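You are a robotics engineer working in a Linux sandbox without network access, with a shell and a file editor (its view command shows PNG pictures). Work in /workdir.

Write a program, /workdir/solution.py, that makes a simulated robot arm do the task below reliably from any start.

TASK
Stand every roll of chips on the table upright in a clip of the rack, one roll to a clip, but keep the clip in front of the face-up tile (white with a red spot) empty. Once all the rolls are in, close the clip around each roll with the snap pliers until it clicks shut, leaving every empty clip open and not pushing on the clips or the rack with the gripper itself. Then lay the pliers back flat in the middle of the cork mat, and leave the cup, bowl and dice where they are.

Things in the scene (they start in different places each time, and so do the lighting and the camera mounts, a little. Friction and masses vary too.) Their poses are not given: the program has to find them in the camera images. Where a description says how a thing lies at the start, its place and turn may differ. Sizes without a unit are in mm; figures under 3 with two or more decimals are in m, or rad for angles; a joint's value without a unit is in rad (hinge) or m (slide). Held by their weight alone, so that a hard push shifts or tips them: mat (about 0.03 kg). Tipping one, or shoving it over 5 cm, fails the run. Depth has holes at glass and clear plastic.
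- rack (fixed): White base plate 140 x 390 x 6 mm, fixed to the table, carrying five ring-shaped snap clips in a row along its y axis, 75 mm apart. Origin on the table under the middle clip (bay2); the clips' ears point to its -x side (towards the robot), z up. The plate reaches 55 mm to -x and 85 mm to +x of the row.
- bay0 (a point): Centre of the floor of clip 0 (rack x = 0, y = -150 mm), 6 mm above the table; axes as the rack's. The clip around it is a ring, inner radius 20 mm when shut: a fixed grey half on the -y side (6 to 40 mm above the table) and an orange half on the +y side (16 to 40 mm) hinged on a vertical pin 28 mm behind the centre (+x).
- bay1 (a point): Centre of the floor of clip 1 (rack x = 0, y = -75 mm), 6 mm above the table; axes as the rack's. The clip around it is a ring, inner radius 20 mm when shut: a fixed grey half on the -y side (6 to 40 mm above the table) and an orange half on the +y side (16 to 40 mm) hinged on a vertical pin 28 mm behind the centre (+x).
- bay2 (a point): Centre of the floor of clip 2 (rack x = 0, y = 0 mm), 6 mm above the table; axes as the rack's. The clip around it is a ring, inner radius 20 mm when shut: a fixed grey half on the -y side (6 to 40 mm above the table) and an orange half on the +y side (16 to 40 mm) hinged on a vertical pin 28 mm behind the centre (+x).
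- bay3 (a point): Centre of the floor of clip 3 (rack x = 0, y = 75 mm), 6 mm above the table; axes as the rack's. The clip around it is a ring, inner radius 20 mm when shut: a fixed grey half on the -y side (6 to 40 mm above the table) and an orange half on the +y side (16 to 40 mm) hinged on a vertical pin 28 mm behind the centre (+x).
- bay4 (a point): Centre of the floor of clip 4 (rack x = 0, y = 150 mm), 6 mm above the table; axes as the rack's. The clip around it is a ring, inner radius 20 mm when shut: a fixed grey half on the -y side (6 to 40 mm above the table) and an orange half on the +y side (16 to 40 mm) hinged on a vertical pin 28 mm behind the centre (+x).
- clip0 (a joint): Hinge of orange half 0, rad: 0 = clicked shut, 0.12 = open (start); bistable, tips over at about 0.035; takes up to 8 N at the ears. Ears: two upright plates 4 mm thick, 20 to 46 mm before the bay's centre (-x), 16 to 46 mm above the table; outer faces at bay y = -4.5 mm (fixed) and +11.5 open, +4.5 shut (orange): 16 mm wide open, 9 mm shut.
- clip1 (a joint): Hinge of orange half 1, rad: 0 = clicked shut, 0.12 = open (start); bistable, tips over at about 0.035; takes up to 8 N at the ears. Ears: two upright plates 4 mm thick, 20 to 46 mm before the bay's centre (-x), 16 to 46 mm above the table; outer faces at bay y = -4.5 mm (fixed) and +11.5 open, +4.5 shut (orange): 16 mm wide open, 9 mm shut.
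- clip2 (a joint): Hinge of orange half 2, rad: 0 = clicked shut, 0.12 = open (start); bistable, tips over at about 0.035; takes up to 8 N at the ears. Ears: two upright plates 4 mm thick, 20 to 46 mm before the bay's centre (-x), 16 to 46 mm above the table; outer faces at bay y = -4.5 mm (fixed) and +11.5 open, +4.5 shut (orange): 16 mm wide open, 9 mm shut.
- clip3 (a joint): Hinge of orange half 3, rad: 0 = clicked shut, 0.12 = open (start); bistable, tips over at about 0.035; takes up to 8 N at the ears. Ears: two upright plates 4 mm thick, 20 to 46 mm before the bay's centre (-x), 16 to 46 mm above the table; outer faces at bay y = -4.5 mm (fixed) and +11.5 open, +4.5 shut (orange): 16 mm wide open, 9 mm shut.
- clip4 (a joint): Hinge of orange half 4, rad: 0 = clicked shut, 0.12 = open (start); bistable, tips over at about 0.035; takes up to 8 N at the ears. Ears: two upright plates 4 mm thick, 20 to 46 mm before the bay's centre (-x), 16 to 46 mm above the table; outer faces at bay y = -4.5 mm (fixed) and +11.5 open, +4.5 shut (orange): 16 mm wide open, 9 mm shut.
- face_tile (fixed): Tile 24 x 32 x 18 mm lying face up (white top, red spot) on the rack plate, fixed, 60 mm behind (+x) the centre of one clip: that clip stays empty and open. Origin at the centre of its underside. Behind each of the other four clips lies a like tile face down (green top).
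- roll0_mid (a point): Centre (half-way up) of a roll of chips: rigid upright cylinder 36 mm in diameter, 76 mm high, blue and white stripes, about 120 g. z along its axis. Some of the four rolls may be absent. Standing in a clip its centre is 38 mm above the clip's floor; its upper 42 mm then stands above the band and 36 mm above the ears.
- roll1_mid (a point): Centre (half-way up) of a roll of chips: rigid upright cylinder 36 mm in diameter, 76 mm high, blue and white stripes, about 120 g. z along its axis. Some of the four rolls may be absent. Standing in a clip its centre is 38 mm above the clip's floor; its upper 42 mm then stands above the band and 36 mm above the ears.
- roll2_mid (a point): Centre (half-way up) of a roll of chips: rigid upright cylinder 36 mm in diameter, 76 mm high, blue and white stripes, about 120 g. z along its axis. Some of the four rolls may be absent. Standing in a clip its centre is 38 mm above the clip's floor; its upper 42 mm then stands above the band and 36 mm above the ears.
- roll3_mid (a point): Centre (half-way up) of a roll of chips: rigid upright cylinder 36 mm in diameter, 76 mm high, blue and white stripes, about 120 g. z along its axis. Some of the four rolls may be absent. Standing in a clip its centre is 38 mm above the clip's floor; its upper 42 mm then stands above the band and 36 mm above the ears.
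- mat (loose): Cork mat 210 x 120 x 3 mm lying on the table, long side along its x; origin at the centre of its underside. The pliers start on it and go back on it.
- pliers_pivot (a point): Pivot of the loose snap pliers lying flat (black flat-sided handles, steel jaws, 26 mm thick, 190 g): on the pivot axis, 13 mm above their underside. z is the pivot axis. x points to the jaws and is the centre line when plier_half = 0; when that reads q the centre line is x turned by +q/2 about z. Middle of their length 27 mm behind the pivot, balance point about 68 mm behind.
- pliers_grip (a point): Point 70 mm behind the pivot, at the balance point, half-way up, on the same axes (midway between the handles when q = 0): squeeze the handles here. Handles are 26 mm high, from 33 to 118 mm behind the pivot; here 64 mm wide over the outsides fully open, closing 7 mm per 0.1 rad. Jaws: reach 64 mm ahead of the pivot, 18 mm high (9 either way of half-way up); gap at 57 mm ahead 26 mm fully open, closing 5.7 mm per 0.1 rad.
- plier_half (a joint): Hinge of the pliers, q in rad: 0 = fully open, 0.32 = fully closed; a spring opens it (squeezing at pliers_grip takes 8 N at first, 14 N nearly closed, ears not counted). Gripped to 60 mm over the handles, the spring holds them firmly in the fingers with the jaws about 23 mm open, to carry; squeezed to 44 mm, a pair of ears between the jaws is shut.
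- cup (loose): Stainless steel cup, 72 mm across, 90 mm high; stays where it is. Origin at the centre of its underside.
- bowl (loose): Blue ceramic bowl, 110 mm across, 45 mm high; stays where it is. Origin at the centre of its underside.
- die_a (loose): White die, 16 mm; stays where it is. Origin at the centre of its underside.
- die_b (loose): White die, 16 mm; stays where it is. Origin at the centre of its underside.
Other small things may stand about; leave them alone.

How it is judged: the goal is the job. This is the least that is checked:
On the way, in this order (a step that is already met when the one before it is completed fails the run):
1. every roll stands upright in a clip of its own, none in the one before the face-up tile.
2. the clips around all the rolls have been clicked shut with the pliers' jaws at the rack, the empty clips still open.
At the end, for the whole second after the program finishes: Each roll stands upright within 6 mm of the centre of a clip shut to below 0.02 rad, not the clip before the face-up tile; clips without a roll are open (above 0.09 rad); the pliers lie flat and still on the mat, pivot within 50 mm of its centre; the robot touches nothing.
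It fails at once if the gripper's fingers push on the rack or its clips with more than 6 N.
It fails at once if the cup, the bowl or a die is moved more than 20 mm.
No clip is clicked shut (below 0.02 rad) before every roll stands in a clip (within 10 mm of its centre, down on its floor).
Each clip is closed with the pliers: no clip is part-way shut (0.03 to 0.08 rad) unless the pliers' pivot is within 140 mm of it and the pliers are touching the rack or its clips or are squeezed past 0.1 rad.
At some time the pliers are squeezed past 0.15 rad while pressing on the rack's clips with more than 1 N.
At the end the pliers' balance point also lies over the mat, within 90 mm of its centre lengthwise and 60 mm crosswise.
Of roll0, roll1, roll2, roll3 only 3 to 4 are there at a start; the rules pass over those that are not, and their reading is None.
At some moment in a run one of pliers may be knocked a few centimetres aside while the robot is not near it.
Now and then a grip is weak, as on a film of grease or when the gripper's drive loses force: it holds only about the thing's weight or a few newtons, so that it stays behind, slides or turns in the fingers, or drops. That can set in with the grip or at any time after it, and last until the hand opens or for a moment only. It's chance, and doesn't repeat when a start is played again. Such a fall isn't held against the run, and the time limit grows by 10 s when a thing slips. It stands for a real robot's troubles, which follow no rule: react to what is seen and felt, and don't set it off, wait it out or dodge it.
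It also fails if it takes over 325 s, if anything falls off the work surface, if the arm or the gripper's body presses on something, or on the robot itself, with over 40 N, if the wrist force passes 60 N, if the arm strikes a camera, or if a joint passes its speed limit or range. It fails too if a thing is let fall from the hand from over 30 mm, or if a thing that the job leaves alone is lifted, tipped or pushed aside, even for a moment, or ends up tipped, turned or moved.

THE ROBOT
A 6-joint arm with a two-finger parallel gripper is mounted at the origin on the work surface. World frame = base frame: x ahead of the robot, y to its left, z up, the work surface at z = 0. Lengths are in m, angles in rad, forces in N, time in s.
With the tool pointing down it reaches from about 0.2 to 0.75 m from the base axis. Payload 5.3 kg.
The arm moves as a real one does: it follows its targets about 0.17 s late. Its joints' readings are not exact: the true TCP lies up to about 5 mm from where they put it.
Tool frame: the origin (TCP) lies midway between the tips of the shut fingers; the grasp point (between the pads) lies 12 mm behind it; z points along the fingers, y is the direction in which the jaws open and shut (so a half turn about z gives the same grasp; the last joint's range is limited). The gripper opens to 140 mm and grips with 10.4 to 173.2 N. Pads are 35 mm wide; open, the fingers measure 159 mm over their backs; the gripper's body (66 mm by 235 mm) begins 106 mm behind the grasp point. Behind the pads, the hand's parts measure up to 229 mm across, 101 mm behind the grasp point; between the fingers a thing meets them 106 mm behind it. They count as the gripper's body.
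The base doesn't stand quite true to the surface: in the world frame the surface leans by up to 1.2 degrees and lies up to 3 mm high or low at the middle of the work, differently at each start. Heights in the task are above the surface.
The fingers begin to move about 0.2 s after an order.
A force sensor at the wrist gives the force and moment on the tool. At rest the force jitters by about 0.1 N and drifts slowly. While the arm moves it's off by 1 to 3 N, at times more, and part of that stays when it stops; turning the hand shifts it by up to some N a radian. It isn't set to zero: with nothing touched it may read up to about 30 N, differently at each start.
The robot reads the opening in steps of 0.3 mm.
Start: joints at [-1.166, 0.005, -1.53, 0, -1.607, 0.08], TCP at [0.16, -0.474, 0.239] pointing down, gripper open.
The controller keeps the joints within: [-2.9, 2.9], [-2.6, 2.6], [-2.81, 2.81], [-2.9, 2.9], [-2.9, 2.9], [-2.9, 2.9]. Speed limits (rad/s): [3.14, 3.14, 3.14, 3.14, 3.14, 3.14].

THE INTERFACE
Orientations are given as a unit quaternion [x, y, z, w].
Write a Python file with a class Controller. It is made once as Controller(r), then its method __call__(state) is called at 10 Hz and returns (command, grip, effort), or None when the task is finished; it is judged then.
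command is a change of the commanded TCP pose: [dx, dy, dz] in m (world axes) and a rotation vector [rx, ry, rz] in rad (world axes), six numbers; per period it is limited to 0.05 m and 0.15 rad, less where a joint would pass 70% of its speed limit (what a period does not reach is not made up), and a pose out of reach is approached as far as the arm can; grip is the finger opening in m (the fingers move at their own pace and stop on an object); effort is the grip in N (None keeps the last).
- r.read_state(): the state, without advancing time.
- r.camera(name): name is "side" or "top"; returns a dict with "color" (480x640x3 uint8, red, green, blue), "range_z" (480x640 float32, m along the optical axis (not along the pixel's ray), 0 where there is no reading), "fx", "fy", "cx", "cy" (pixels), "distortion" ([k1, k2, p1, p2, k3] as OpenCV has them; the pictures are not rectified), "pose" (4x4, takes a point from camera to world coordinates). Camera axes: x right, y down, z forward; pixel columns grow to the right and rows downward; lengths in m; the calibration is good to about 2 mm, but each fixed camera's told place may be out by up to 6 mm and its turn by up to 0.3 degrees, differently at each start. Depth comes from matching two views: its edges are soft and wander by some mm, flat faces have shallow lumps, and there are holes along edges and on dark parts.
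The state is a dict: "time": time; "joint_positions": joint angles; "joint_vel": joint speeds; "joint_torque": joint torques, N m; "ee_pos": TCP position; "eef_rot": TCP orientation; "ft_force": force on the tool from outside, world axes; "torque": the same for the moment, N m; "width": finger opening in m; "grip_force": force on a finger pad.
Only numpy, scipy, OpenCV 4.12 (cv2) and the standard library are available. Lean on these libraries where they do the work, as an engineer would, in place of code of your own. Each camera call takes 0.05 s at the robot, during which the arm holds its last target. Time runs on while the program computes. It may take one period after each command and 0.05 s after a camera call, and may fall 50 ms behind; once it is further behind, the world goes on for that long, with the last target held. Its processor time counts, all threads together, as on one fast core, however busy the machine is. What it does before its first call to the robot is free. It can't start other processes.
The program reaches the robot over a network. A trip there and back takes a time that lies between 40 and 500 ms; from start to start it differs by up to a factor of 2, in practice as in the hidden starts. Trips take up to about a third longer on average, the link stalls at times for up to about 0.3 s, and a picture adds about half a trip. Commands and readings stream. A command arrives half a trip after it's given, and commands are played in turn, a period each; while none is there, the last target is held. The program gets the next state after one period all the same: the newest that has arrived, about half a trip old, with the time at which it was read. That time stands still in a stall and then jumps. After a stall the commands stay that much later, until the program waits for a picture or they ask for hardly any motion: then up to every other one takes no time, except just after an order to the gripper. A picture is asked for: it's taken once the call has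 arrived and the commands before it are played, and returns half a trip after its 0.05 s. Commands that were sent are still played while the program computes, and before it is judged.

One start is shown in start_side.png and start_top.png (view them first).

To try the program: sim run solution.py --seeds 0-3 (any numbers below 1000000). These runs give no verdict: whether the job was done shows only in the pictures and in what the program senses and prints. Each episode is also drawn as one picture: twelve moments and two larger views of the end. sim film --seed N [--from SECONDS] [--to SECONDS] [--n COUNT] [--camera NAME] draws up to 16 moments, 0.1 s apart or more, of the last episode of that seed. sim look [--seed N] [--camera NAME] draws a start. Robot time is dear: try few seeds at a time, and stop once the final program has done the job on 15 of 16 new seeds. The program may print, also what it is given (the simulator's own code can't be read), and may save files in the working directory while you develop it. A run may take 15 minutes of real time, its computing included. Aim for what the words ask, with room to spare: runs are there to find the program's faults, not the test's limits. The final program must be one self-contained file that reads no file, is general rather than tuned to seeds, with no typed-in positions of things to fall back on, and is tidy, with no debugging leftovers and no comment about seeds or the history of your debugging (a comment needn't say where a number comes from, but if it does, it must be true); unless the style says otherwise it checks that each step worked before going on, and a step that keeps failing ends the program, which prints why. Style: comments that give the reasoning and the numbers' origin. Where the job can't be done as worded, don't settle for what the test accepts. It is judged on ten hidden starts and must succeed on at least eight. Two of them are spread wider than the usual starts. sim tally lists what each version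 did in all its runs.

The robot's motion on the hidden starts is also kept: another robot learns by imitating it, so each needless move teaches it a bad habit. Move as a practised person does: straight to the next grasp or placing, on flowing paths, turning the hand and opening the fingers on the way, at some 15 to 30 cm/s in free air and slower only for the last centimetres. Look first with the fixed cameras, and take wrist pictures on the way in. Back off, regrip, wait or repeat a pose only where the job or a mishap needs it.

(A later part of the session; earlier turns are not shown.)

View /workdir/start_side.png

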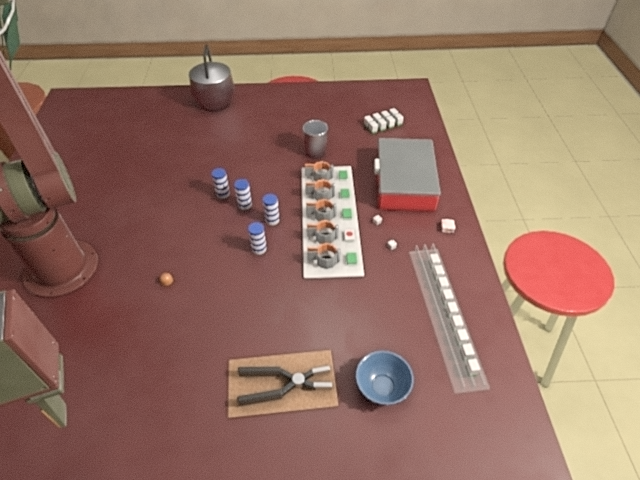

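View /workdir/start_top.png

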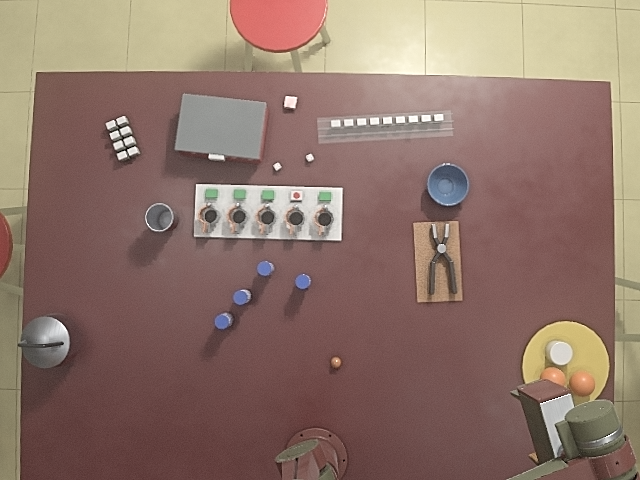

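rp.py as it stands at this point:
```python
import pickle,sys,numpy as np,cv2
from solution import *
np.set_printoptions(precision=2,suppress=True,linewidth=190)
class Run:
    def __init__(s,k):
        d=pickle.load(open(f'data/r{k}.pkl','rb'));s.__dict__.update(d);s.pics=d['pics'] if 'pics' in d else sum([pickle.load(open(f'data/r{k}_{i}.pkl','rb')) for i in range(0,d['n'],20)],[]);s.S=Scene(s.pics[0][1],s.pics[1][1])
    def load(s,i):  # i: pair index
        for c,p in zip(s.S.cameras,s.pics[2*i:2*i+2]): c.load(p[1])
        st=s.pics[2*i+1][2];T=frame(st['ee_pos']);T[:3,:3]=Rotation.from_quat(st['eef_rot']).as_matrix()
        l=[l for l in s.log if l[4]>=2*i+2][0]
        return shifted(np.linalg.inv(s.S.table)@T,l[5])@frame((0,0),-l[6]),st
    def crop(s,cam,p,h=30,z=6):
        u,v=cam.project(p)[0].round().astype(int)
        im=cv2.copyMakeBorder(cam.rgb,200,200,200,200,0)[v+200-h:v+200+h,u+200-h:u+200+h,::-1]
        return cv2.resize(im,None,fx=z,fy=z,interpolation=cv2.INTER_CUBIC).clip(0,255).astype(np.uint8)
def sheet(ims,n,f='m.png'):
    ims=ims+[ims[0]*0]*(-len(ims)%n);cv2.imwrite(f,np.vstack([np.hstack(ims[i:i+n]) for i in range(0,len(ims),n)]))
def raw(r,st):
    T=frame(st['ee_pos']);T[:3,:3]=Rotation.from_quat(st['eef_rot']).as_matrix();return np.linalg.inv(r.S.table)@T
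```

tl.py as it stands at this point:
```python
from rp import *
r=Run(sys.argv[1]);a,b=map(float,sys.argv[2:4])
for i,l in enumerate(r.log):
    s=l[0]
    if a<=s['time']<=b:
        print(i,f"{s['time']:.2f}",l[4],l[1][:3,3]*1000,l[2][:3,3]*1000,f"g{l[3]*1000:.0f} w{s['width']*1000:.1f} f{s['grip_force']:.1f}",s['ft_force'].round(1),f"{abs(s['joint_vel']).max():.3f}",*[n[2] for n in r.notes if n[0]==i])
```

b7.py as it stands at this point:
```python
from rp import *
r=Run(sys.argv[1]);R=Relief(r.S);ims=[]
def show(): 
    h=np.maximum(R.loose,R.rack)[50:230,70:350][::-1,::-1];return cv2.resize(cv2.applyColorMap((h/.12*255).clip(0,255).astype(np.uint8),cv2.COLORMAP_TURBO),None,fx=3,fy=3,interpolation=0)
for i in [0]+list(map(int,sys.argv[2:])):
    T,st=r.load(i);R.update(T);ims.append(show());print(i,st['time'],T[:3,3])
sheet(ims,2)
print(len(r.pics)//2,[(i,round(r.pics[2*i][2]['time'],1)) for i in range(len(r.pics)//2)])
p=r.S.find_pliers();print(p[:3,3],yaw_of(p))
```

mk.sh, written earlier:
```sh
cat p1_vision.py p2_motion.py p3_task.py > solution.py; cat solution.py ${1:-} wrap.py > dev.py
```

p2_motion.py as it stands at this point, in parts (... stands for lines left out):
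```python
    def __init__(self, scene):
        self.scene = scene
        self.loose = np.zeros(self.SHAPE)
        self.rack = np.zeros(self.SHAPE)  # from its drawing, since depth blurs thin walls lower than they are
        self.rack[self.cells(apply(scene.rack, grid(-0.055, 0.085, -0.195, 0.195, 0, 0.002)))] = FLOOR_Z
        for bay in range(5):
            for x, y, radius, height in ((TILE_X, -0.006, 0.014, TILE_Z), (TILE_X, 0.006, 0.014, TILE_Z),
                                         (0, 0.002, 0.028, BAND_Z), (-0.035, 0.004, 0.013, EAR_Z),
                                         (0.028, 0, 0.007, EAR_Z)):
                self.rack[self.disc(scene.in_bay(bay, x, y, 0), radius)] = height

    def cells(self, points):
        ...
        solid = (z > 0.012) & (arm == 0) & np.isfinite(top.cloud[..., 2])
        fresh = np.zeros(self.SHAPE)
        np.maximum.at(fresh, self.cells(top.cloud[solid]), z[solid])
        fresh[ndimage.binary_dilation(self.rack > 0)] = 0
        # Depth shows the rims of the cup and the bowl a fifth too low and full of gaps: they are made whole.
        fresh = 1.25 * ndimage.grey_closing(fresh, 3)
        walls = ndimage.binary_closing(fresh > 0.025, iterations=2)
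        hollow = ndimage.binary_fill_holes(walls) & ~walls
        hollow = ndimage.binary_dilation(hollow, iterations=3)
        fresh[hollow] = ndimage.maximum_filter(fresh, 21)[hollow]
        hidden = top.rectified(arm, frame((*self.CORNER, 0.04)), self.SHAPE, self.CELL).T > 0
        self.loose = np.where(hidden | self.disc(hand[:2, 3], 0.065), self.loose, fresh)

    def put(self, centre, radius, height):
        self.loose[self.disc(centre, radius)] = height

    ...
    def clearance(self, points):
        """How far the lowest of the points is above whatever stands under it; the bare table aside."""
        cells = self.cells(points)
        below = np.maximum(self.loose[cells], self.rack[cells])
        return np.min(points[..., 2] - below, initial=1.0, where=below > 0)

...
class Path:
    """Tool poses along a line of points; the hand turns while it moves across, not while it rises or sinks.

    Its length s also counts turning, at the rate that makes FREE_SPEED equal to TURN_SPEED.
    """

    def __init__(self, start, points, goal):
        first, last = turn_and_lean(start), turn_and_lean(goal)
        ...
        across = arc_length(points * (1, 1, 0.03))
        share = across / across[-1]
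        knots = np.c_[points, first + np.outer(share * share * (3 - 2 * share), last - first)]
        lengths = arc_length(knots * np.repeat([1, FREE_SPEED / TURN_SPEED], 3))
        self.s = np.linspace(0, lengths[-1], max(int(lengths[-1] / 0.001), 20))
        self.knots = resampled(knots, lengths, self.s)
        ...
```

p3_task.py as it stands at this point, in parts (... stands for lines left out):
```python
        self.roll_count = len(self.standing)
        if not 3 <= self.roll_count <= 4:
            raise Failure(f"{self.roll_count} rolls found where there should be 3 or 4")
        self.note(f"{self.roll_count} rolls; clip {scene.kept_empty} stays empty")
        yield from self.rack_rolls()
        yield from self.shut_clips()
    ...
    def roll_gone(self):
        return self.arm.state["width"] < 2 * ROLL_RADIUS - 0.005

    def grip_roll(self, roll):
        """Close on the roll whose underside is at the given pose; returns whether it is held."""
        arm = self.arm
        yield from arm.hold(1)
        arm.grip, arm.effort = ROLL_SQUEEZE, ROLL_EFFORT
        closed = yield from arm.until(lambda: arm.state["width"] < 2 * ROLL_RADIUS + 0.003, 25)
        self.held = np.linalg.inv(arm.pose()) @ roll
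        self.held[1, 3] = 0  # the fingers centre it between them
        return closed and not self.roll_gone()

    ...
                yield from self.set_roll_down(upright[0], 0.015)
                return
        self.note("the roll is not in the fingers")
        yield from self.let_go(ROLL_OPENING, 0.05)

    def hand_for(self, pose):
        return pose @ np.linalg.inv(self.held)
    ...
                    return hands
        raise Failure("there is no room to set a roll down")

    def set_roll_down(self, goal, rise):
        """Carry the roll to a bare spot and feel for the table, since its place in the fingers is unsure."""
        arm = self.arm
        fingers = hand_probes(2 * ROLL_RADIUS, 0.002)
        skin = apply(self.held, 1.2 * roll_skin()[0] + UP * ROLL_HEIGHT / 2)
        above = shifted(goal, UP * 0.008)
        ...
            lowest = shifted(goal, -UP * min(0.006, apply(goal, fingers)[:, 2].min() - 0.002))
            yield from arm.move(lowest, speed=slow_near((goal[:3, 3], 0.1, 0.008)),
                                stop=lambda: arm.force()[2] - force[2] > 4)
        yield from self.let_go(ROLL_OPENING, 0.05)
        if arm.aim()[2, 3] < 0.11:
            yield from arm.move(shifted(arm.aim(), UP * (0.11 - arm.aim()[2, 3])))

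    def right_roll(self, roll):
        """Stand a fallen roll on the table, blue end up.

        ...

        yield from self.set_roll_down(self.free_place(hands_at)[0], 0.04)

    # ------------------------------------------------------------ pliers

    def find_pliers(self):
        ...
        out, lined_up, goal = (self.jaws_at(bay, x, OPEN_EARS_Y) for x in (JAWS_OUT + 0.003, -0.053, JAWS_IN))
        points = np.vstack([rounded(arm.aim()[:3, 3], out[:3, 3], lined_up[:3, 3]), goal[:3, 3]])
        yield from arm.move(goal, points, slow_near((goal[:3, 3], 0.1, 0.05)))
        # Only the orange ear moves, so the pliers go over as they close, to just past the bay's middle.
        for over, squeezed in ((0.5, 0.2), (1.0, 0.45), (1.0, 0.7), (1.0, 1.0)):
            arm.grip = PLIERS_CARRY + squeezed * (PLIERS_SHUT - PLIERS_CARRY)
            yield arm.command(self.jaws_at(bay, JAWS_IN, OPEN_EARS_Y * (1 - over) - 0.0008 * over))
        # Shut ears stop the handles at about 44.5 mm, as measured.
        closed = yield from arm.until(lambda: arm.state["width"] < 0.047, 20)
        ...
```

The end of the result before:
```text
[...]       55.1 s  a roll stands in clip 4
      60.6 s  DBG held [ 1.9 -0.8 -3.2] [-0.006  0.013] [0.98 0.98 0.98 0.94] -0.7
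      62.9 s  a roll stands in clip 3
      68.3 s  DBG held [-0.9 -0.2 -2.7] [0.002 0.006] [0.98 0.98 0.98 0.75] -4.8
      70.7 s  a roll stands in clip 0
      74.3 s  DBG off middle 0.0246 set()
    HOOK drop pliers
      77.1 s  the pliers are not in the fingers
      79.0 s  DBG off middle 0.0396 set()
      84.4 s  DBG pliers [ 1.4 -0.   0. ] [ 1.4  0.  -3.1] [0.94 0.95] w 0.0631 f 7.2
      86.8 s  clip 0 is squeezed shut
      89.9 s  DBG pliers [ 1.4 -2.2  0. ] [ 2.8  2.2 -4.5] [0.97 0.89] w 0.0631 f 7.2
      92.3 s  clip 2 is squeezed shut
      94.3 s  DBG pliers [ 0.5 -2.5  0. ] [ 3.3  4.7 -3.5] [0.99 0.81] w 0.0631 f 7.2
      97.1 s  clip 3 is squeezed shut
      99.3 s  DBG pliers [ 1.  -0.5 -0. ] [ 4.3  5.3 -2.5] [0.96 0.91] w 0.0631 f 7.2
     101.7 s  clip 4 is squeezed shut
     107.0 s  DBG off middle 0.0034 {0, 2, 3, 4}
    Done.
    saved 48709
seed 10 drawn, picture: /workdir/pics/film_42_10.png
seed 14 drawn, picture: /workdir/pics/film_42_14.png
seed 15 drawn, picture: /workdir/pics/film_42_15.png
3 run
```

```bash
cd /workdir; cat > b12.py <<'E'
from rp import *
for k in sys.argv[1:]:
    r=Run(k);V=np.array([abs(l[0]['joint_vel']) for l in r.log])
    for i in range(len(V)):
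        if V[i].max()>1.45 and V[i].max()>=V[max(0,i-5):i+6].max(): l=r.log[i];print(k,round(l[0]['time'],1),l[0]['joint_vel'],l[0]['joint_positions'],l[2][:3,3],l[2][:3,2])
    Q=np.array([l[0]['joint_positions'] for l in r.log]);print(Q.min(0),Q.max(0))
    print([(round(p[2]['time'],1),float(abs(p[2]['joint_vel']).max().round(3))) for p in r.pics[1::2]])
E
python3 b12.py 54432 50177 48709; python3 tl.py 50177 4.7 8.7 | cut -c1-120;  python3 b7.py 50177 5 >/dev/null
```

View /workdir/m.png

View /workdir/pics/film_42_14.png

```text
54432 54.2 [ 0.58  0.   -0.02 -1.08  0.03  2.19] [ 0.61 -0.22 -2.1   0.14 -0.79 -0.24] [0.47 0.33 0.1 ] [ 0.33  0.33 -0.88]
[-1.17 -0.32 -2.17 -0.66 -1.66 -2.2 ] [ 1.27  0.61 -1.18  0.73 -0.79  2.25]
[(0.7, 0.002), (4.8, 0.002), (9.1, 0.002), (16.5, 0.001), (18.3, 0.001), (22.6, 0.001), (24.4, 0.002), (36.0, 0.001), (39.8, 0.001), (41.5, 0.002), (52.1, 0.002), (60.2, 0.003), (67.8, 0.002), (71.4, 0.001), (76.7, 0.001), (82.6, 0.002), (88.0, 0.001), (93.7, 0.001), (97.3, 0.001), (101.8, 0.004), (110.1, 0.002)]
[-1.17 -0.28 -2.03 -0.01 -1.61  0.08] [ 1.15  0.35 -1.35  0.   -1.21  2.07]
[(0.6, 0.002), (4.5, 0.001), (8.6, 0.002), (15.7, 0.001), (17.6, 0.002), (21.3, 0.001), (22.9, 0.001)]
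48709 49.0 [ 0.72 -0.34 -0.25 -0.82  0.46  1.58] [ 0.39  0.01 -1.86  0.41 -1.27  1.5 ] [0.4  0.3  0.08] [-0.13  0.34 -0.93]
[-1.17 -0.27 -2.04 -0.63 -1.63 -0.35] [ 1.33  0.45 -1.31  0.68 -1.12  2.41]
[(0.7, 0.002), (4.8, 0.002), (9.5, 0.001), (16.6, 0.001), (18.6, 0.001), (20.2, 0.001), (31.4, 0.001), (35.0, 0.001), (37.0, 0.001), (47.7, 0.002), (52.9, 0.002), (60.6, 0.003), (68.3, 0.007), (74.3, 0.004), (79.0, 0.002), (84.4, 0.001), (89.9, 0.003), (94.3, 0.018), (99.3, 0.015), (107.0, 0.001)]
30 4.78 4 [423.22 -66.69  74.33] [422.25 -66.57 111.41] g62 w62.0 f0.0 [10.9  8.8 -4.6] 0.008
31 4.85 4 [423.22 -66.69  63.84] [422.4  -66.57 111.16] g62 w62.0 f0.0 [10.5  8.7 -3.7] 0.023
32 4.97 4 [423.22 -66.69  57.23] [422.78 -66.58 107.69] g62 w62.0 f0.0 [10.4  8.8 -4. ] 0.116
33 5.08 4 [423.22 -66.69  52.64] [423.23 -66.53  98.27] g62 w62.0 f0.0 [11.6  8.5 -4.7] 0.207
34 5.17 4 [423.22 -66.69  51.  ] [423.4  -66.46  88.  ] g62 w62.0 f0.0 [11.2  8.6 -4.4] 0.267
35 5.28 4 [423.22 -66.69  51.  ] [423.18 -66.3   74.81] g62 w62.0 f0.0 [10.8  8.6 -5.8] 0.243
36 5.38 4 [423.22 -66.69  51.  ] [423.1  -66.18  65.86] g20 w62.0 f0.0 [11.2  8.3 -6.2] 0.179
37 5.48 4 [423.22 -66.69  51.  ] [423.12 -66.16  59.1 ] g20 w62.0 f0.0 [10.4  8.5 -5.3] 0.117
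38 5.58 4 [423.22 -66.69  51.  ] [423.29 -66.11  54.94] g20 w62.0 f0.0 [11.4  8.7 -5.4] 0.072
39 5.68 4 [423.22 -66.69  51.  ] [423.39 -66.09  52.71] g20 w62.0 f0.0 [10.8  8.6 -5.3] 0.032
40 5.78 4 [423.22 -66.69  51.  ] [423.49 -66.08  51.97] g20 w62.0 f0.0 [11.2  8.7 -5.1] 0.013
41 5.89 4 [423.22 -66.69  51.  ] [423.51 -66.1   51.67] g20 w57.2 f0.0 [11.1  8.7 -5. ] 0.003
42 5.98 4 [423.22 -66.69  52.62] [423.52 -66.29  51.6 ] g20 w35.5 f18.3 [14.5  8.4 -6.9] 0.007
43 6.08 4 [423.22 -66.69  59.07] [423.49 -66.53  51.59] g20 w35.5 f18.0 [11.2  8.7 -5. ] 0.006
44 6.16 4 [423.25 -66.67  71.77] [423.43 -66.69  51.57] g20 w35.5 f18.0 [11.1  8.7 -4.9] 0.003
45 6.28 4 [426.27 -63.2   87.28] [423.44 -66.83  51.6 ] g20 w35.5 f18.0 [11.1  8.9 -5. ] 0.003
46 6.39 4 [435.81 -52.25  99.78] [423.44 -66.88  51.59] g20 w35.5 f18.0 [11.1  8.8 -4.9] 0.002
47 6.49 4 [450.8  -35.07 107.49] [423.43 -66.91  51.57] g20 w35.5 f18.0 [11.1  9.  -5. ] 0.001
48 6.59 4 [468.19 -15.11 110.93] [420.27 -66.76  54.17] g20 w35.5 f18.0 [ 9.8  8.4 -8.1] 0.231
49 6.69 4 [485.84   5.13 111.6 ] [420.87 -66.88  65.8 ] g20 w35.5 f18.0 [10.5  8.6 -6.4] 0.292
50 6.79 4 [503.5   25.39 111.6 ] [426.12 -64.43  81.31] g20 w35.5 f18.0 [10.1  7.3 -7.2] 0.325
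51 6.88 4 [521.16  45.64 111.6 ] [434.56 -56.97  94.56] g20 w35.5 f18.0 [ 9.6  7.3 -5.2] 0.384
52 6.97 4 [538.79  65.86 111.6 ] [447.09 -44.29 105.25] g20 w35.5 f18.0 [ 9.8  8.7 -4.8] 0.416
53 7.07 4 [555.    84.46 111.6 ] [462.84 -26.75 111.65] g20 w35.5 f18.0 [10.5  8.1 -5.4] 0.435
54 7.12 4 [567.71  99.03 111.6 ] [472.71 -15.47 113.65] g20 w35.5 f18.0 [10.6  8.  -5.6] 0.441
55 7.29 4 [576.18 108.75 111.6 ] [501.59  17.85 115.72] g20 w35.5 f18.0 [10.9  8.2 -5.2] 0.479
56 7.37 4 [580.41 113.61 111.6 ] [514.9   32.66 116.1 ] g20 w35.5 f18.0 [11.1  8.3 -5.5] 0.503
57 7.47 4 [581.48 114.83 111.6 ] [531.55  51.86 116.24] g20 w35.5 f18.0 [10.9  8.9 -5.4] 0.471
58 7.58 4 [581.48 114.83 111.6 ] [548.09  71.13 116.32] g20 w35.5 f18.0 [11.3  9.6 -5.9] 0.470
59 7.62 4 [581.48 114.83 111.6 ] [555.23  79.43 116.34] g20 w35.5 f18.0 [10.8 10.3 -5.8] 0.446
60 7.77 6 [580.87 115.06 110.35] [581.65 114.18 112.1 ] g20 w35.5 f18.0 [11.5  9.8 -5.7] 0.298 DBG held [ 0.9 -0.3 -5.5]
```

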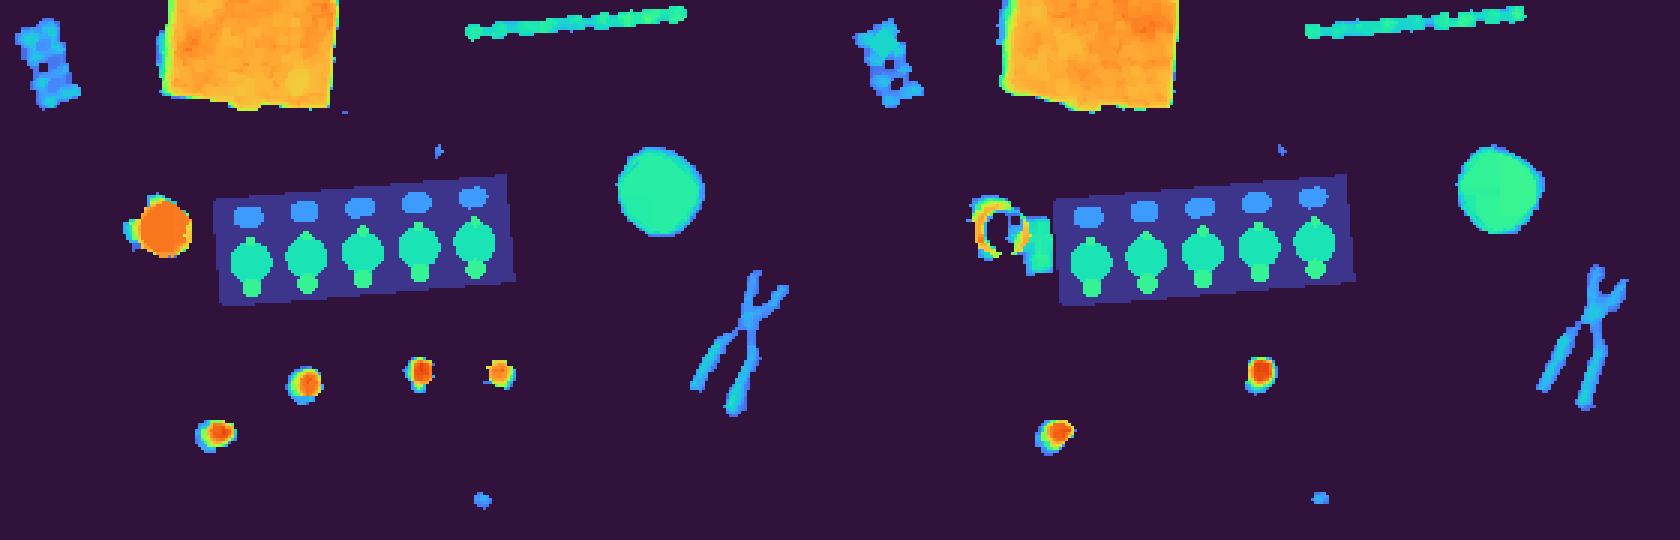

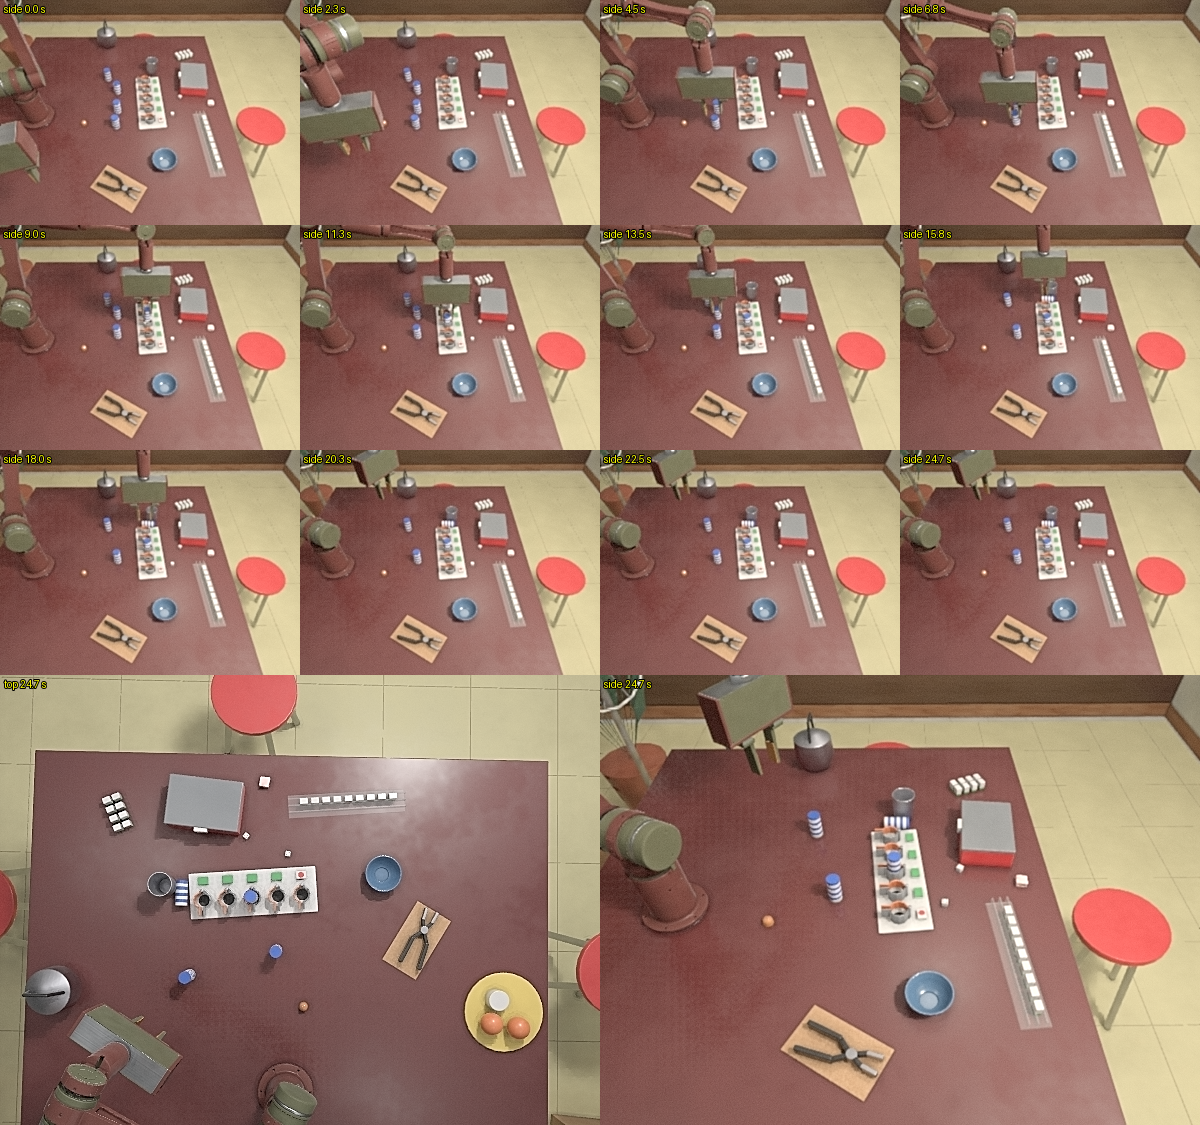

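```bash
cd /workdir; python3 - <<'E'
s=open('p2_motion.py').read()
s=s.replace("arc_length(knots * np.repeat([1, FREE_SPEED / TURN_SPEED], 3))","arc_length(knots * (1, 1, 1, *np.array([2, 2, 1]) * FREE_SPEED / TURN_SPEED))")
s=s.replace('''    Its length s also counts turning, at the rate that makes FREE_SPEED equal to TURN_SPEED.
''','''    Its length s also counts turning, at the rate that makes FREE_SPEED equal to TURN_SPEED.
    Leaning counts double, since the wrist's joints then turn up to twice as fast as the hand.
''')
s=s.replace('''        self.rack = np.zeros(self.SHAPE)  # from its drawing, since depth blurs thin walls lower than they are
        self.rack[self.cells(apply(scene.rack, grid(-0.055, 0.085, -0.195, 0.195, 0, 0.002)))] = FLOOR_Z
''','''        self.fixed = np.zeros(self.SHAPE)
        # The rack is drawn from its sizes, since depth blurs its thin walls.
        self.fixed[self.cells(apply(scene.rack, grid(-0.055, 0.085, -0.195, 0.195, 0, 0.002)))] = FLOOR_Z
        self.plate = ndimage.binary_dilation(self.fixed > 0)
''').replace("self.rack[self.disc","self.fixed[self.disc").replace("fresh[ndimage.binary_dilation(self.rack > 0)] = 0","fresh[self.plate] = 0").replace("self.rack[cells]","self.fixed[cells]").replace("iterations=2)","iterations=3)")
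s=s.replace('''    def put(self''','''    def keep_scenery(self, rolls):
        """What stands away from the rolls at the start is to stay put, so this clear view of it is kept."""
        near_rolls = np.any([self.disc(top, 0.036) for top in rolls], 0)
        self.fixed = np.maximum(self.fixed, self.loose * ~near_rolls)

    def put(self''')
open('p2_motion.py','w').write(s)

s=open('p3_task.py').read()
s=s.replace('''        self.note(f"{self.roll_count} rolls; clip''','''        self.relief.keep_scenery(self.standing)
        self.note(f"{self.roll_count} rolls; clip''')
s=s.replace("((0.5, 0.2), (1.0, 0.45), (1.0, 0.7), (1.0, 1.0))","((0.0, 0.3), (0.3, 0.55), (0.7, 0.8), (1.0, 1.0))").replace(" - 0.0008 * over","").replace("# Only the orange ear moves, so the pliers go over as they close, to just past the bay's middle.","# Half-way through the squeeze both jaws meet the ears. Only the orange one gives, so from\n        # there the pliers go over towards the bay's middle as they close.")
s=s.replace('''    def grip_roll(self, roll):
        """Close on the roll whose underside is at the given pose; returns whether it is held."""''','''    def grip_roll(self, roll, span=2 * ROLL_RADIUS):
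        """Close on the roll whose underside is at the given pose; returns whether it is held."""''')
s=s.replace('''arm.state["width"] < 2 * ROLL_RADIUS + 0.003, 25)''','''arm.state["width"] < span + 0.003, 25)''').replace("self.held[1, 3] = 0  # the fingers centre it between them","self.held[1, 3] -= apply(self.held, UP * ROLL_HEIGHT / 2)[1]  # the fingers centre it between them")
s=s.replace("def set_roll_down(self, goal, rise):","def set_roll_down(self, goal, rise, span=2 * ROLL_RADIUS):").replace("fingers = hand_probes(2 * ROLL_RADIUS, 0.002)","fingers = hand_probes(span, 0.002)")
s=s.replace('''        yield from self.let_go(ROLL_OPENING, 0.05)
        if arm.aim()[2, 3] < 0.11:''','''        yield from self.let_go(span + 0.024, span + 0.012)
        if arm.aim()[2, 3] < 0.11:''')
a=s.index("    def right_roll");b=s.index("    # ------------------------------------------------------------ pliers")
s=s[:a]+'''    def grasp_on_fallen(self, roll, tilt):
        """The best grasp that has room: (tool pose, opening, span gripped, whether it lets the roll be stood up).

        The hand leans up to 45 degrees towards the blue end to grip a roll and 45 degrees the other way
        to set it down, but the wrist can lean that far only sideways to the arm. A roll that lies otherwise,
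        or is hemmed in, is gripped from above, across it or if need be by its ends.
        """
        heading, bearing = bearing_of(roll[:3, 2]), bearing_of(roll[:3, 3])
        present = np.clip(turn_and_lean(self.arm.aim())[2], bearing - 0.8, bearing + 0.8)
        lean = max(0.0, tilt - np.pi / 4)
        upper = ROLL_HEIGHT / 2 + 0.022 * np.cos(tilt)  # towards whichever end is higher
        across = [upper + shift for shift in (0, 0.01, -0.01, 0.02, -0.02)]
        ways = []
        if lean < 0.2 or (lean < 0.9 and abs(np.cos(heading - bearing)) < 0.55):
            ways.append((lean, heading, across, 2 * ROLL_RADIUS, True))
        ways.append((0.0, heading, across, 2 * ROLL_RADIUS, False))
        if abs(tilt - np.pi / 2) < 0.2:
            ways.append((0.0, heading + np.pi / 2, [ROLL_HEIGHT / 2], ROLL_HEIGHT, False))
        for (lean, yaw, places, span, stand), spare, margin in itertools.product(ways, (0.026, 0.014), (0.004, 0.001)):
            probes = hand_probes(span + spare, margin)
            for depth, along in itertools.product((0.011, 0.007, 0.004), places):
                hand = frame(apply(roll, UP * along), heading, lean)
                hand = hand @ hand_down((0, 0), nearest_half_turn(yaw, present) - heading) @ frame(UP * depth)
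                hand[2, 3] = max(hand[2, 3], 0.0175 * np.sin(lean) + 0.005)  # the pads' corners off the table
                if arm_allows(hand) and self.relief.clearance(apply(hand, probes)) > 0.002:
                    return hand, span + spare, span, stand
        raise Failure("there is no room for the fingers round a fallen roll")

    def right_roll(self, roll):
        """Stand a fallen roll on the table blue end up, or else lay it in the open so that this can be done."""
        tilt = np.arccos(roll[2, 2])
        roll = frame(roll[:3, 3], bearing_of(roll[:3, 2]), tilt)  # spun so that its y axis is level
        self.note(f"a roll is tilted by {np.degrees(tilt):.0f} degrees")
        self.note(f"DBG {roll[:3,3]} {bearing_of(roll[:3, 2])}")
        for along in (0.012, 0.038, 0.064):
            self.relief.put(apply(roll, UP * along), ROLL_RADIUS + 0.009, 0)
        grasp, opening, span, stand = self.grasp_on_fallen(roll, tilt)
        yield from self.reach(grasp, opening, max(0.03, ABOVE_ROLLS - grasp[2, 3]))
        if not (yield from self.grip_roll(roll, span)):
            self.note("the fingers missed it")
            yield from self.let_go(opening, span + 0.004)
            yield from self.arm.move(shifted(self.arm.aim(), UP * 0.08))
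            return

        def hands_at(spot):
            middle = spot + UP * (ROLL_HEIGHT / 2 if stand else ROLL_RADIUS)
            sideways = [bearing_of(spot) + side * np.pi / 2 for side in (-1, 1)]
            hands = [self.hand_for(frame(middle, way, 0 if stand else np.pi / 2) @ frame(-UP * ROLL_HEIGHT / 2))
                     for way in sideways]
            hand = max(hands, key=lambda T: (arm_allows(T), -abs(turn_and_lean(T) - turn_and_lean(grasp))[2]))
            later = [frame(middle, way, np.pi / 4) @ hand_down((0, 0), 0) for way in sideways if not stand]
            return [hand, *later]

        yield from self.set_roll_down(self.free_place(hands_at)[0], 0.04, span)

'''+s[b:]
open('p3_task.py','w').write(s)
E
sh mk.sh hook_drop.py; sim run dev.py --seeds 14,16,17,18 | grep -v "DBG \(ears\)"
```

```text
seed 14: ran (145.53 s, 3.76 s of it while the program computed)
  peaks (forces smoothed over 0.04 s; joint_speed as a share of its limit): {'wrist_N': 20.17, 'joint_speed': 0.7}
  printed:
       0.7 s  4 rolls; clip 0 stays empty
       8.6 s  DBG held [ 1.2  0.6 -1. ] [-0.001 -0.008] [0.95 0.95 0.92 0.92] -1.1
      10.9 s  a roll stands in clip 2
    HOOK drop roll 3 [-0.01859212  0.14445217  0.11190503]
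      15.9 s  the roll is not in the fingers
      23.2 s  a roll is tilted by 89 degrees
      23.2 s  DBG [0.56083431 0.33788689 0.013098  ] -0.11675465104354259
      41.0 s  a roll is tilted by 89 degrees
      41.0 s  DBG [0.46430421 0.28077562 0.01580952] 2.1881056639643592
      53.9 s  a roll is tilted by 89 degrees
      53.9 s  DBG [0.46601989 0.28207985 0.01562076] 2.1852842516324933
       FORCE 63.9 [ 0. -4. 14.] [0.44  0.313 0.032] [-0.41  0.58 -0.7 ] 0.036
       FORCE 64.2 [ 0. -5. 20.] [0.44  0.313 0.031] [-0.41  0.58 -0.7 ] 0.036
      74.0 s  DBG held [ 1.  -0.2 -0.8] [-0.004  0.004] [0.98 0.98 0.9  0.9 ] -2.0
      76.3 s  a roll stands in clip 4
      79.9 s  the roll is not in the fingers
      86.8 s  DBG held [ 1.4  0.2 -0.9] [-0.014 -0.002] [0.98 0.98 0.9  0.9 ] -4.1
      89.1 s  a roll stands in clip 3
      94.0 s  DBG held [ 0.7 -0.1 -0.9] [-0.001  0.002] [0.95 0.94 0.92 0.9 ] -1.7
      96.2 s  a roll stands in clip 1
     100.2 s  DBG off middle 0.0117 set()
     105.3 s  DBG pliers [ 2.6  4.  -0. ] [ 2.6 -4.  -0.3] [0.97 0.84] w 0.0631 f 7.3
     106.9 s  DBG squeezed w 0.0450 f 33.7 [-4.7 -5.2  0.8]
     107.5 s  clip 1 is squeezed shut
    HOOK drop pliers
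     109.5 s  DBG pliers [ 1.1 10.5 -6.3] [  3.7 -14.5  11.3] [0.72 0.4 ] w 0.0631 f 7.1
     109.5 s  the pliers have shifted in the fingers
       FORCE 108.7 [ 2. -3. 15.] [0.381 0.101 0.024] [ 0.01  0.01 -1.  ] 0.064
     111.9 s  DBG off middle 0.4924 {1}
     115.5 s  DBG pliers [ 1.3  1.9 -0. ] [ 1.3 -1.9 -2.3] [0.96 0.95] w 0.0631 f 7.4
     117.1 s  DBG squeezed w 0.0448 f 44.6 [-6.5 -6.  -0.1]
     117.7 s  clip 2 is squeezed shut
     119.7 s  DBG pliers [-0.4 -1.2  0. ] [ 0.9 -0.8 -3.4] [1.   0.88] w 0.0631 f 7.4
     123.0 s  DBG squeezed w 0.0578 f 10.6 [-1.2  5.1  0. ]
     123.0 s  the pliers did not close on clip 3
     124.7 s  DBG pliers [ 2.8 -3.3  0. ] [ 3.7  2.5 -2.8] [0.99 0.72] w 0.0631 f 7.4
     127.9 s  DBG off middle 0.5715 {1, 2}
     131.2 s  DBG pliers [ 0.8  1.2 -0. ] [ 0.8 -1.2 -3.4] [1.   0.91] w 0.0631 f 7.5
     132.9 s  DBG squeezed w 0.0456 f 31.4 [-2.7 -7.5  0.6]
     133.5 s  clip 3 is squeezed shut
     135.5 s  DBG pliers [-0.2 -0.5  0. ] [ 0.6 -0.7 -2.7] [1.   0.98] w 0.0631 f 7.5
     137.4 s  DBG squeezed w 0.0448 f 45.2 [-7.1 -5.3  0.2]
     138.1 s  clip 4 is squeezed shut
     143.9 s  DBG off middle 0.0025 {1, 2, 3, 4}
    Done.
    saved 50177
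seed 16: ran (99.72 s, 1.72 s of it while the program computed)
  peaks (forces smoothed over 0.04 s; joint_speed as a share of its limit): {'wrist_N': 19.92, 'joint_speed': 0.37}
  printed:
       0.7 s  4 rolls; clip 3 stays empty
       8.2 s  DBG held [-0.3 -0.3 -1.1] [0.017 0.007] [0.98 0.98 0.92 0.9 ] -0.2
      10.4 s  a roll stands in clip 1
    HOOK drop roll 1 [-0.03759528  0.01423132  0.11167097]
      15.0 s  the roll is not in the fingers
      20.6 s  DBG held [ -6.7  -1.7 -18.9] [0.086 0.026] [0.29 0.24 0.37 0.38] -6.1
      20.6 s  the roll is set down to be gripped afresh
      31.2 s  a roll is tilted by 89 degrees
      31.2 s  DBG [0.49314125 0.10511647 0.01578927] 1.3051808051593774
       FORCE 41.3 [-2. -3. 18.] [0.498 0.152 0.031] [-0.21  0.68 -0.71] 0.036
      48.5 s  DBG held [ 0.7 -0.2 -1. ] [0.008 0.004] [1.   1.   0.94 0.94] 0.6
      50.6 s  a roll stands in clip 2
      55.4 s  DBG held [ 1.4 -1.  -0.7] [0.004 0.015] [1.   1.   0.89 0.89] -3.3
      57.4 s  a roll stands in clip 4
      63.4 s  DBG held [-0.8 -0.6 -1.1] [0.016 0.01 ] [1.   1.   0.92 0.92] -2.2
      65.5 s  a roll stands in clip 0
      69.1 s  DBG off middle 0.0096 set()
      73.6 s  DBG pliers [ 3.7 -2.6  0.2] [ 3.7  2.6 -5.2] [0.88 0.86] w 0.0631 f 7.2
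      75.1 s  DBG squeezed w 0.0466 f 16.3 [-0.  -0.   0.1]
      75.6 s  clip 0 is squeezed shut
    HOOK drop pliers
      76.4 s  the pliers are not in the fingers
      78.5 s  DBG off middle 0.3151 {0}
      82.0 s  DBG pliers [ 2.3 -1.1  0.1] [ 2.3  1.1 -5.1] [0.97 0.86] w 0.0631 f 7.4
      83.4 s  DBG squeezed w 0.0469 f 18.7 [-1.  -3.   0.2]
      83.9 s  clip 1 is squeezed shut
      85.8 s  DBG pliers [-1.1 -0.4 -0.1] [ 1.2  1.4 -4.5] [0.9  0.88] w 0.0631 f 7.4
      87.5 s  DBG squeezed w 0.0448 f 43.0 [-6.1 -4.9  0.1]
      88.2 s  clip 2 is squeezed shut
      90.3 s  DBG pliers [0.5 1.6 0. ] [ 1.7 -0.1 -3.5] [0.97 0.81] w 0.0631 f 7.4
      92.0 s  DBG squeezed w 0.0461 f 20.7 [-2.1 -7.  -0.6]
      92.6 s  clip 4 is squeezed shut
      98.3 s  DBG off middle 0.0045 {0, 1, 2, 4}
    Done.
    saved 50130
seed 17: ran (77.98 s, 0.88 s of it while the program computed)
  peaks (forces smoothed over 0.04 s; joint_speed as a share of its limit): {'wrist_N': 21.63, 'joint_speed': 0.37}
  printed:
       0.8 s  3 rolls; clip 0 stays empty
       8.7 s  DBG held [1.8 0.4 0.3] [ 0.007 -0.005] [0.94 0.94 0.81 0.81] 2.5
      11.0 s  a roll stands in clip 3
    HOOK drop roll 3 [-0.01379341  0.16776037  0.11168471]
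      16.3 s  DBG held [ -3.2  -4.5 -14. ] [0.059 0.073] [0.83 0.87 0.87 0.89] 6.1
      16.3 s  the roll has shifted in the fingers
      16.3 s  the roll is set down to be gripped afresh
       FORCE 19.4 [-3. -2. 14.] [0.485 0.315 0.072] [ 0.06  0.07 -1.  ] 0.035
       FORCE 19.6 [-4. -3. 21.] [0.486 0.315 0.071] [ 0.07  0.07 -1.  ] 0.035
      25.9 s  DBG held [ 3.3 -0.1  0.5] [-0.001  0.004] [0.97 0.97 0.89 0.89] 0.4
      28.2 s  a roll stands in clip 4
      32.9 s  DBG held [ 2.1  0.4 -0.7] [-0.008 -0.006] [0.89 0.89 0.79 0.79] -2.8
      35.3 s  a roll stands in clip 2
      39.0 s  DBG off middle 0.0154 set()
      43.7 s  DBG pliers [ 2.4 -0.6  0. ] [ 2.4  0.6 -0.2] [0.97 0.93] w 0.0631 f 7.2
      45.3 s  DBG squeezed w 0.0445 f 42.4 [-5.7 -6.9 -0.4]
      45.9 s  clip 2 is squeezed shut
    HOOK drop pliers
      46.8 s  the pliers are not in the fingers
      49.2 s  DBG off middle 0.3942 {2}
      52.8 s  DBG pliers [ 0.8 -0.8  0. ] [ 0.8  0.8 -0.4] [0.99 0.89] w 0.0631 f 7.4
      54.5 s  DBG squeezed w 0.0445 f 45.0 [-5.  -2.6 -0.1]
      55.1 s  clip 3 is squeezed shut
      57.2 s  DBG pliers [-0.1 -1.6  0. ] [ 0.7  2.5 -1.1] [0.96 0.88] w 0.0631 f 7.4
      60.4 s  DBG squeezed w 0.0588 f 10.7 [-1.4  5.6 -0.6]
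      60.4 s  the pliers did not close on clip 4
      62.0 s  DBG pliers [ 3.  -2.3  0. ] [ 3.7  4.8 -0.4] [0.97 0.74] w 0.0631 f 7.4
      65.3 s  DBG off middle 0.4764 {2, 3}
      68.7 s  DBG pliers [-1.2 -0.2 -0. ] [-1.2  0.2 -0.7] [0.96 0.77] w 0.0631 f 7.4
      70.4 s  DBG squeezed w 0.0461 f 20.7 [-1.3 -5.2 -0.1]
      71.0 s  clip 4 is squeezed shut
      76.5 s  DBG off middle 0.0013 {2, 3, 4}
    Done.
    saved 51638
seed 18: ran (78.52 s, 1.94 s of it while the program computed)
  peaks (forces smoothed over 0.04 s; joint_speed as a share of its limit): {'wrist_N': 23.42, 'joint_speed': 0.28}
  printed:
       0.7 s  4 rolls; clip 4 stays empty
       7.7 s  DBG held [ 2.3 -0.3 -0. ] [-0.012  0.006] [0.95 0.95 0.81 0.83] -1.7
       9.8 s  a roll stands in clip 1
    HOOK drop roll 1 [-0.04001212  0.08364747  0.11158775]
      14.4 s  the roll is not in the fingers
      23.1 s  the roll is not in the fingers
      27.4 s  the roll is not in the fingers
      33.5 s  DBG held [ 2.8 -0.3 -0.7] [0.003 0.005] [1.   1.   0.89 0.9 ] 0.6
      35.6 s  a roll stands in clip 3
      39.5 s  the roll is not in the fingers
      49.8 s  the roll is not in the fingers
      55.8 s  DBG held [5.  4.6 0.8] [-0.038 -0.071] [0.32 0.3  0.3  0.32] -11.4
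      55.8 s  the roll is set down to be gripped afresh
      65.9 s  a roll is tilted by 89 degrees
      65.9 s  DBG [0.48050587 0.06070613 0.01626827] 1.6128048019369627
       FORCE 75.6 [-1. -4. 16.] [0.464 0.122 0.032] [-0.18  0.68 -0.71] 0.036
       FORCE 75.9 [-1. -6. 23.] [0.464 0.123 0.032] [-0.18  0.68 -0.71] 0.036
    Giving up: the rolls keep slipping or missing their clips.
    saved 47926
seed 14 drawn, picture: /workdir/pics/film_46_14.png
seed 16 drawn, picture: /workdir/pics/film_46_16.png
seed 17 drawn, picture: /workdir/pics/film_46_17.png
seed 18 drawn, picture: /workdir/pics/film_46_18.png
4 run
```

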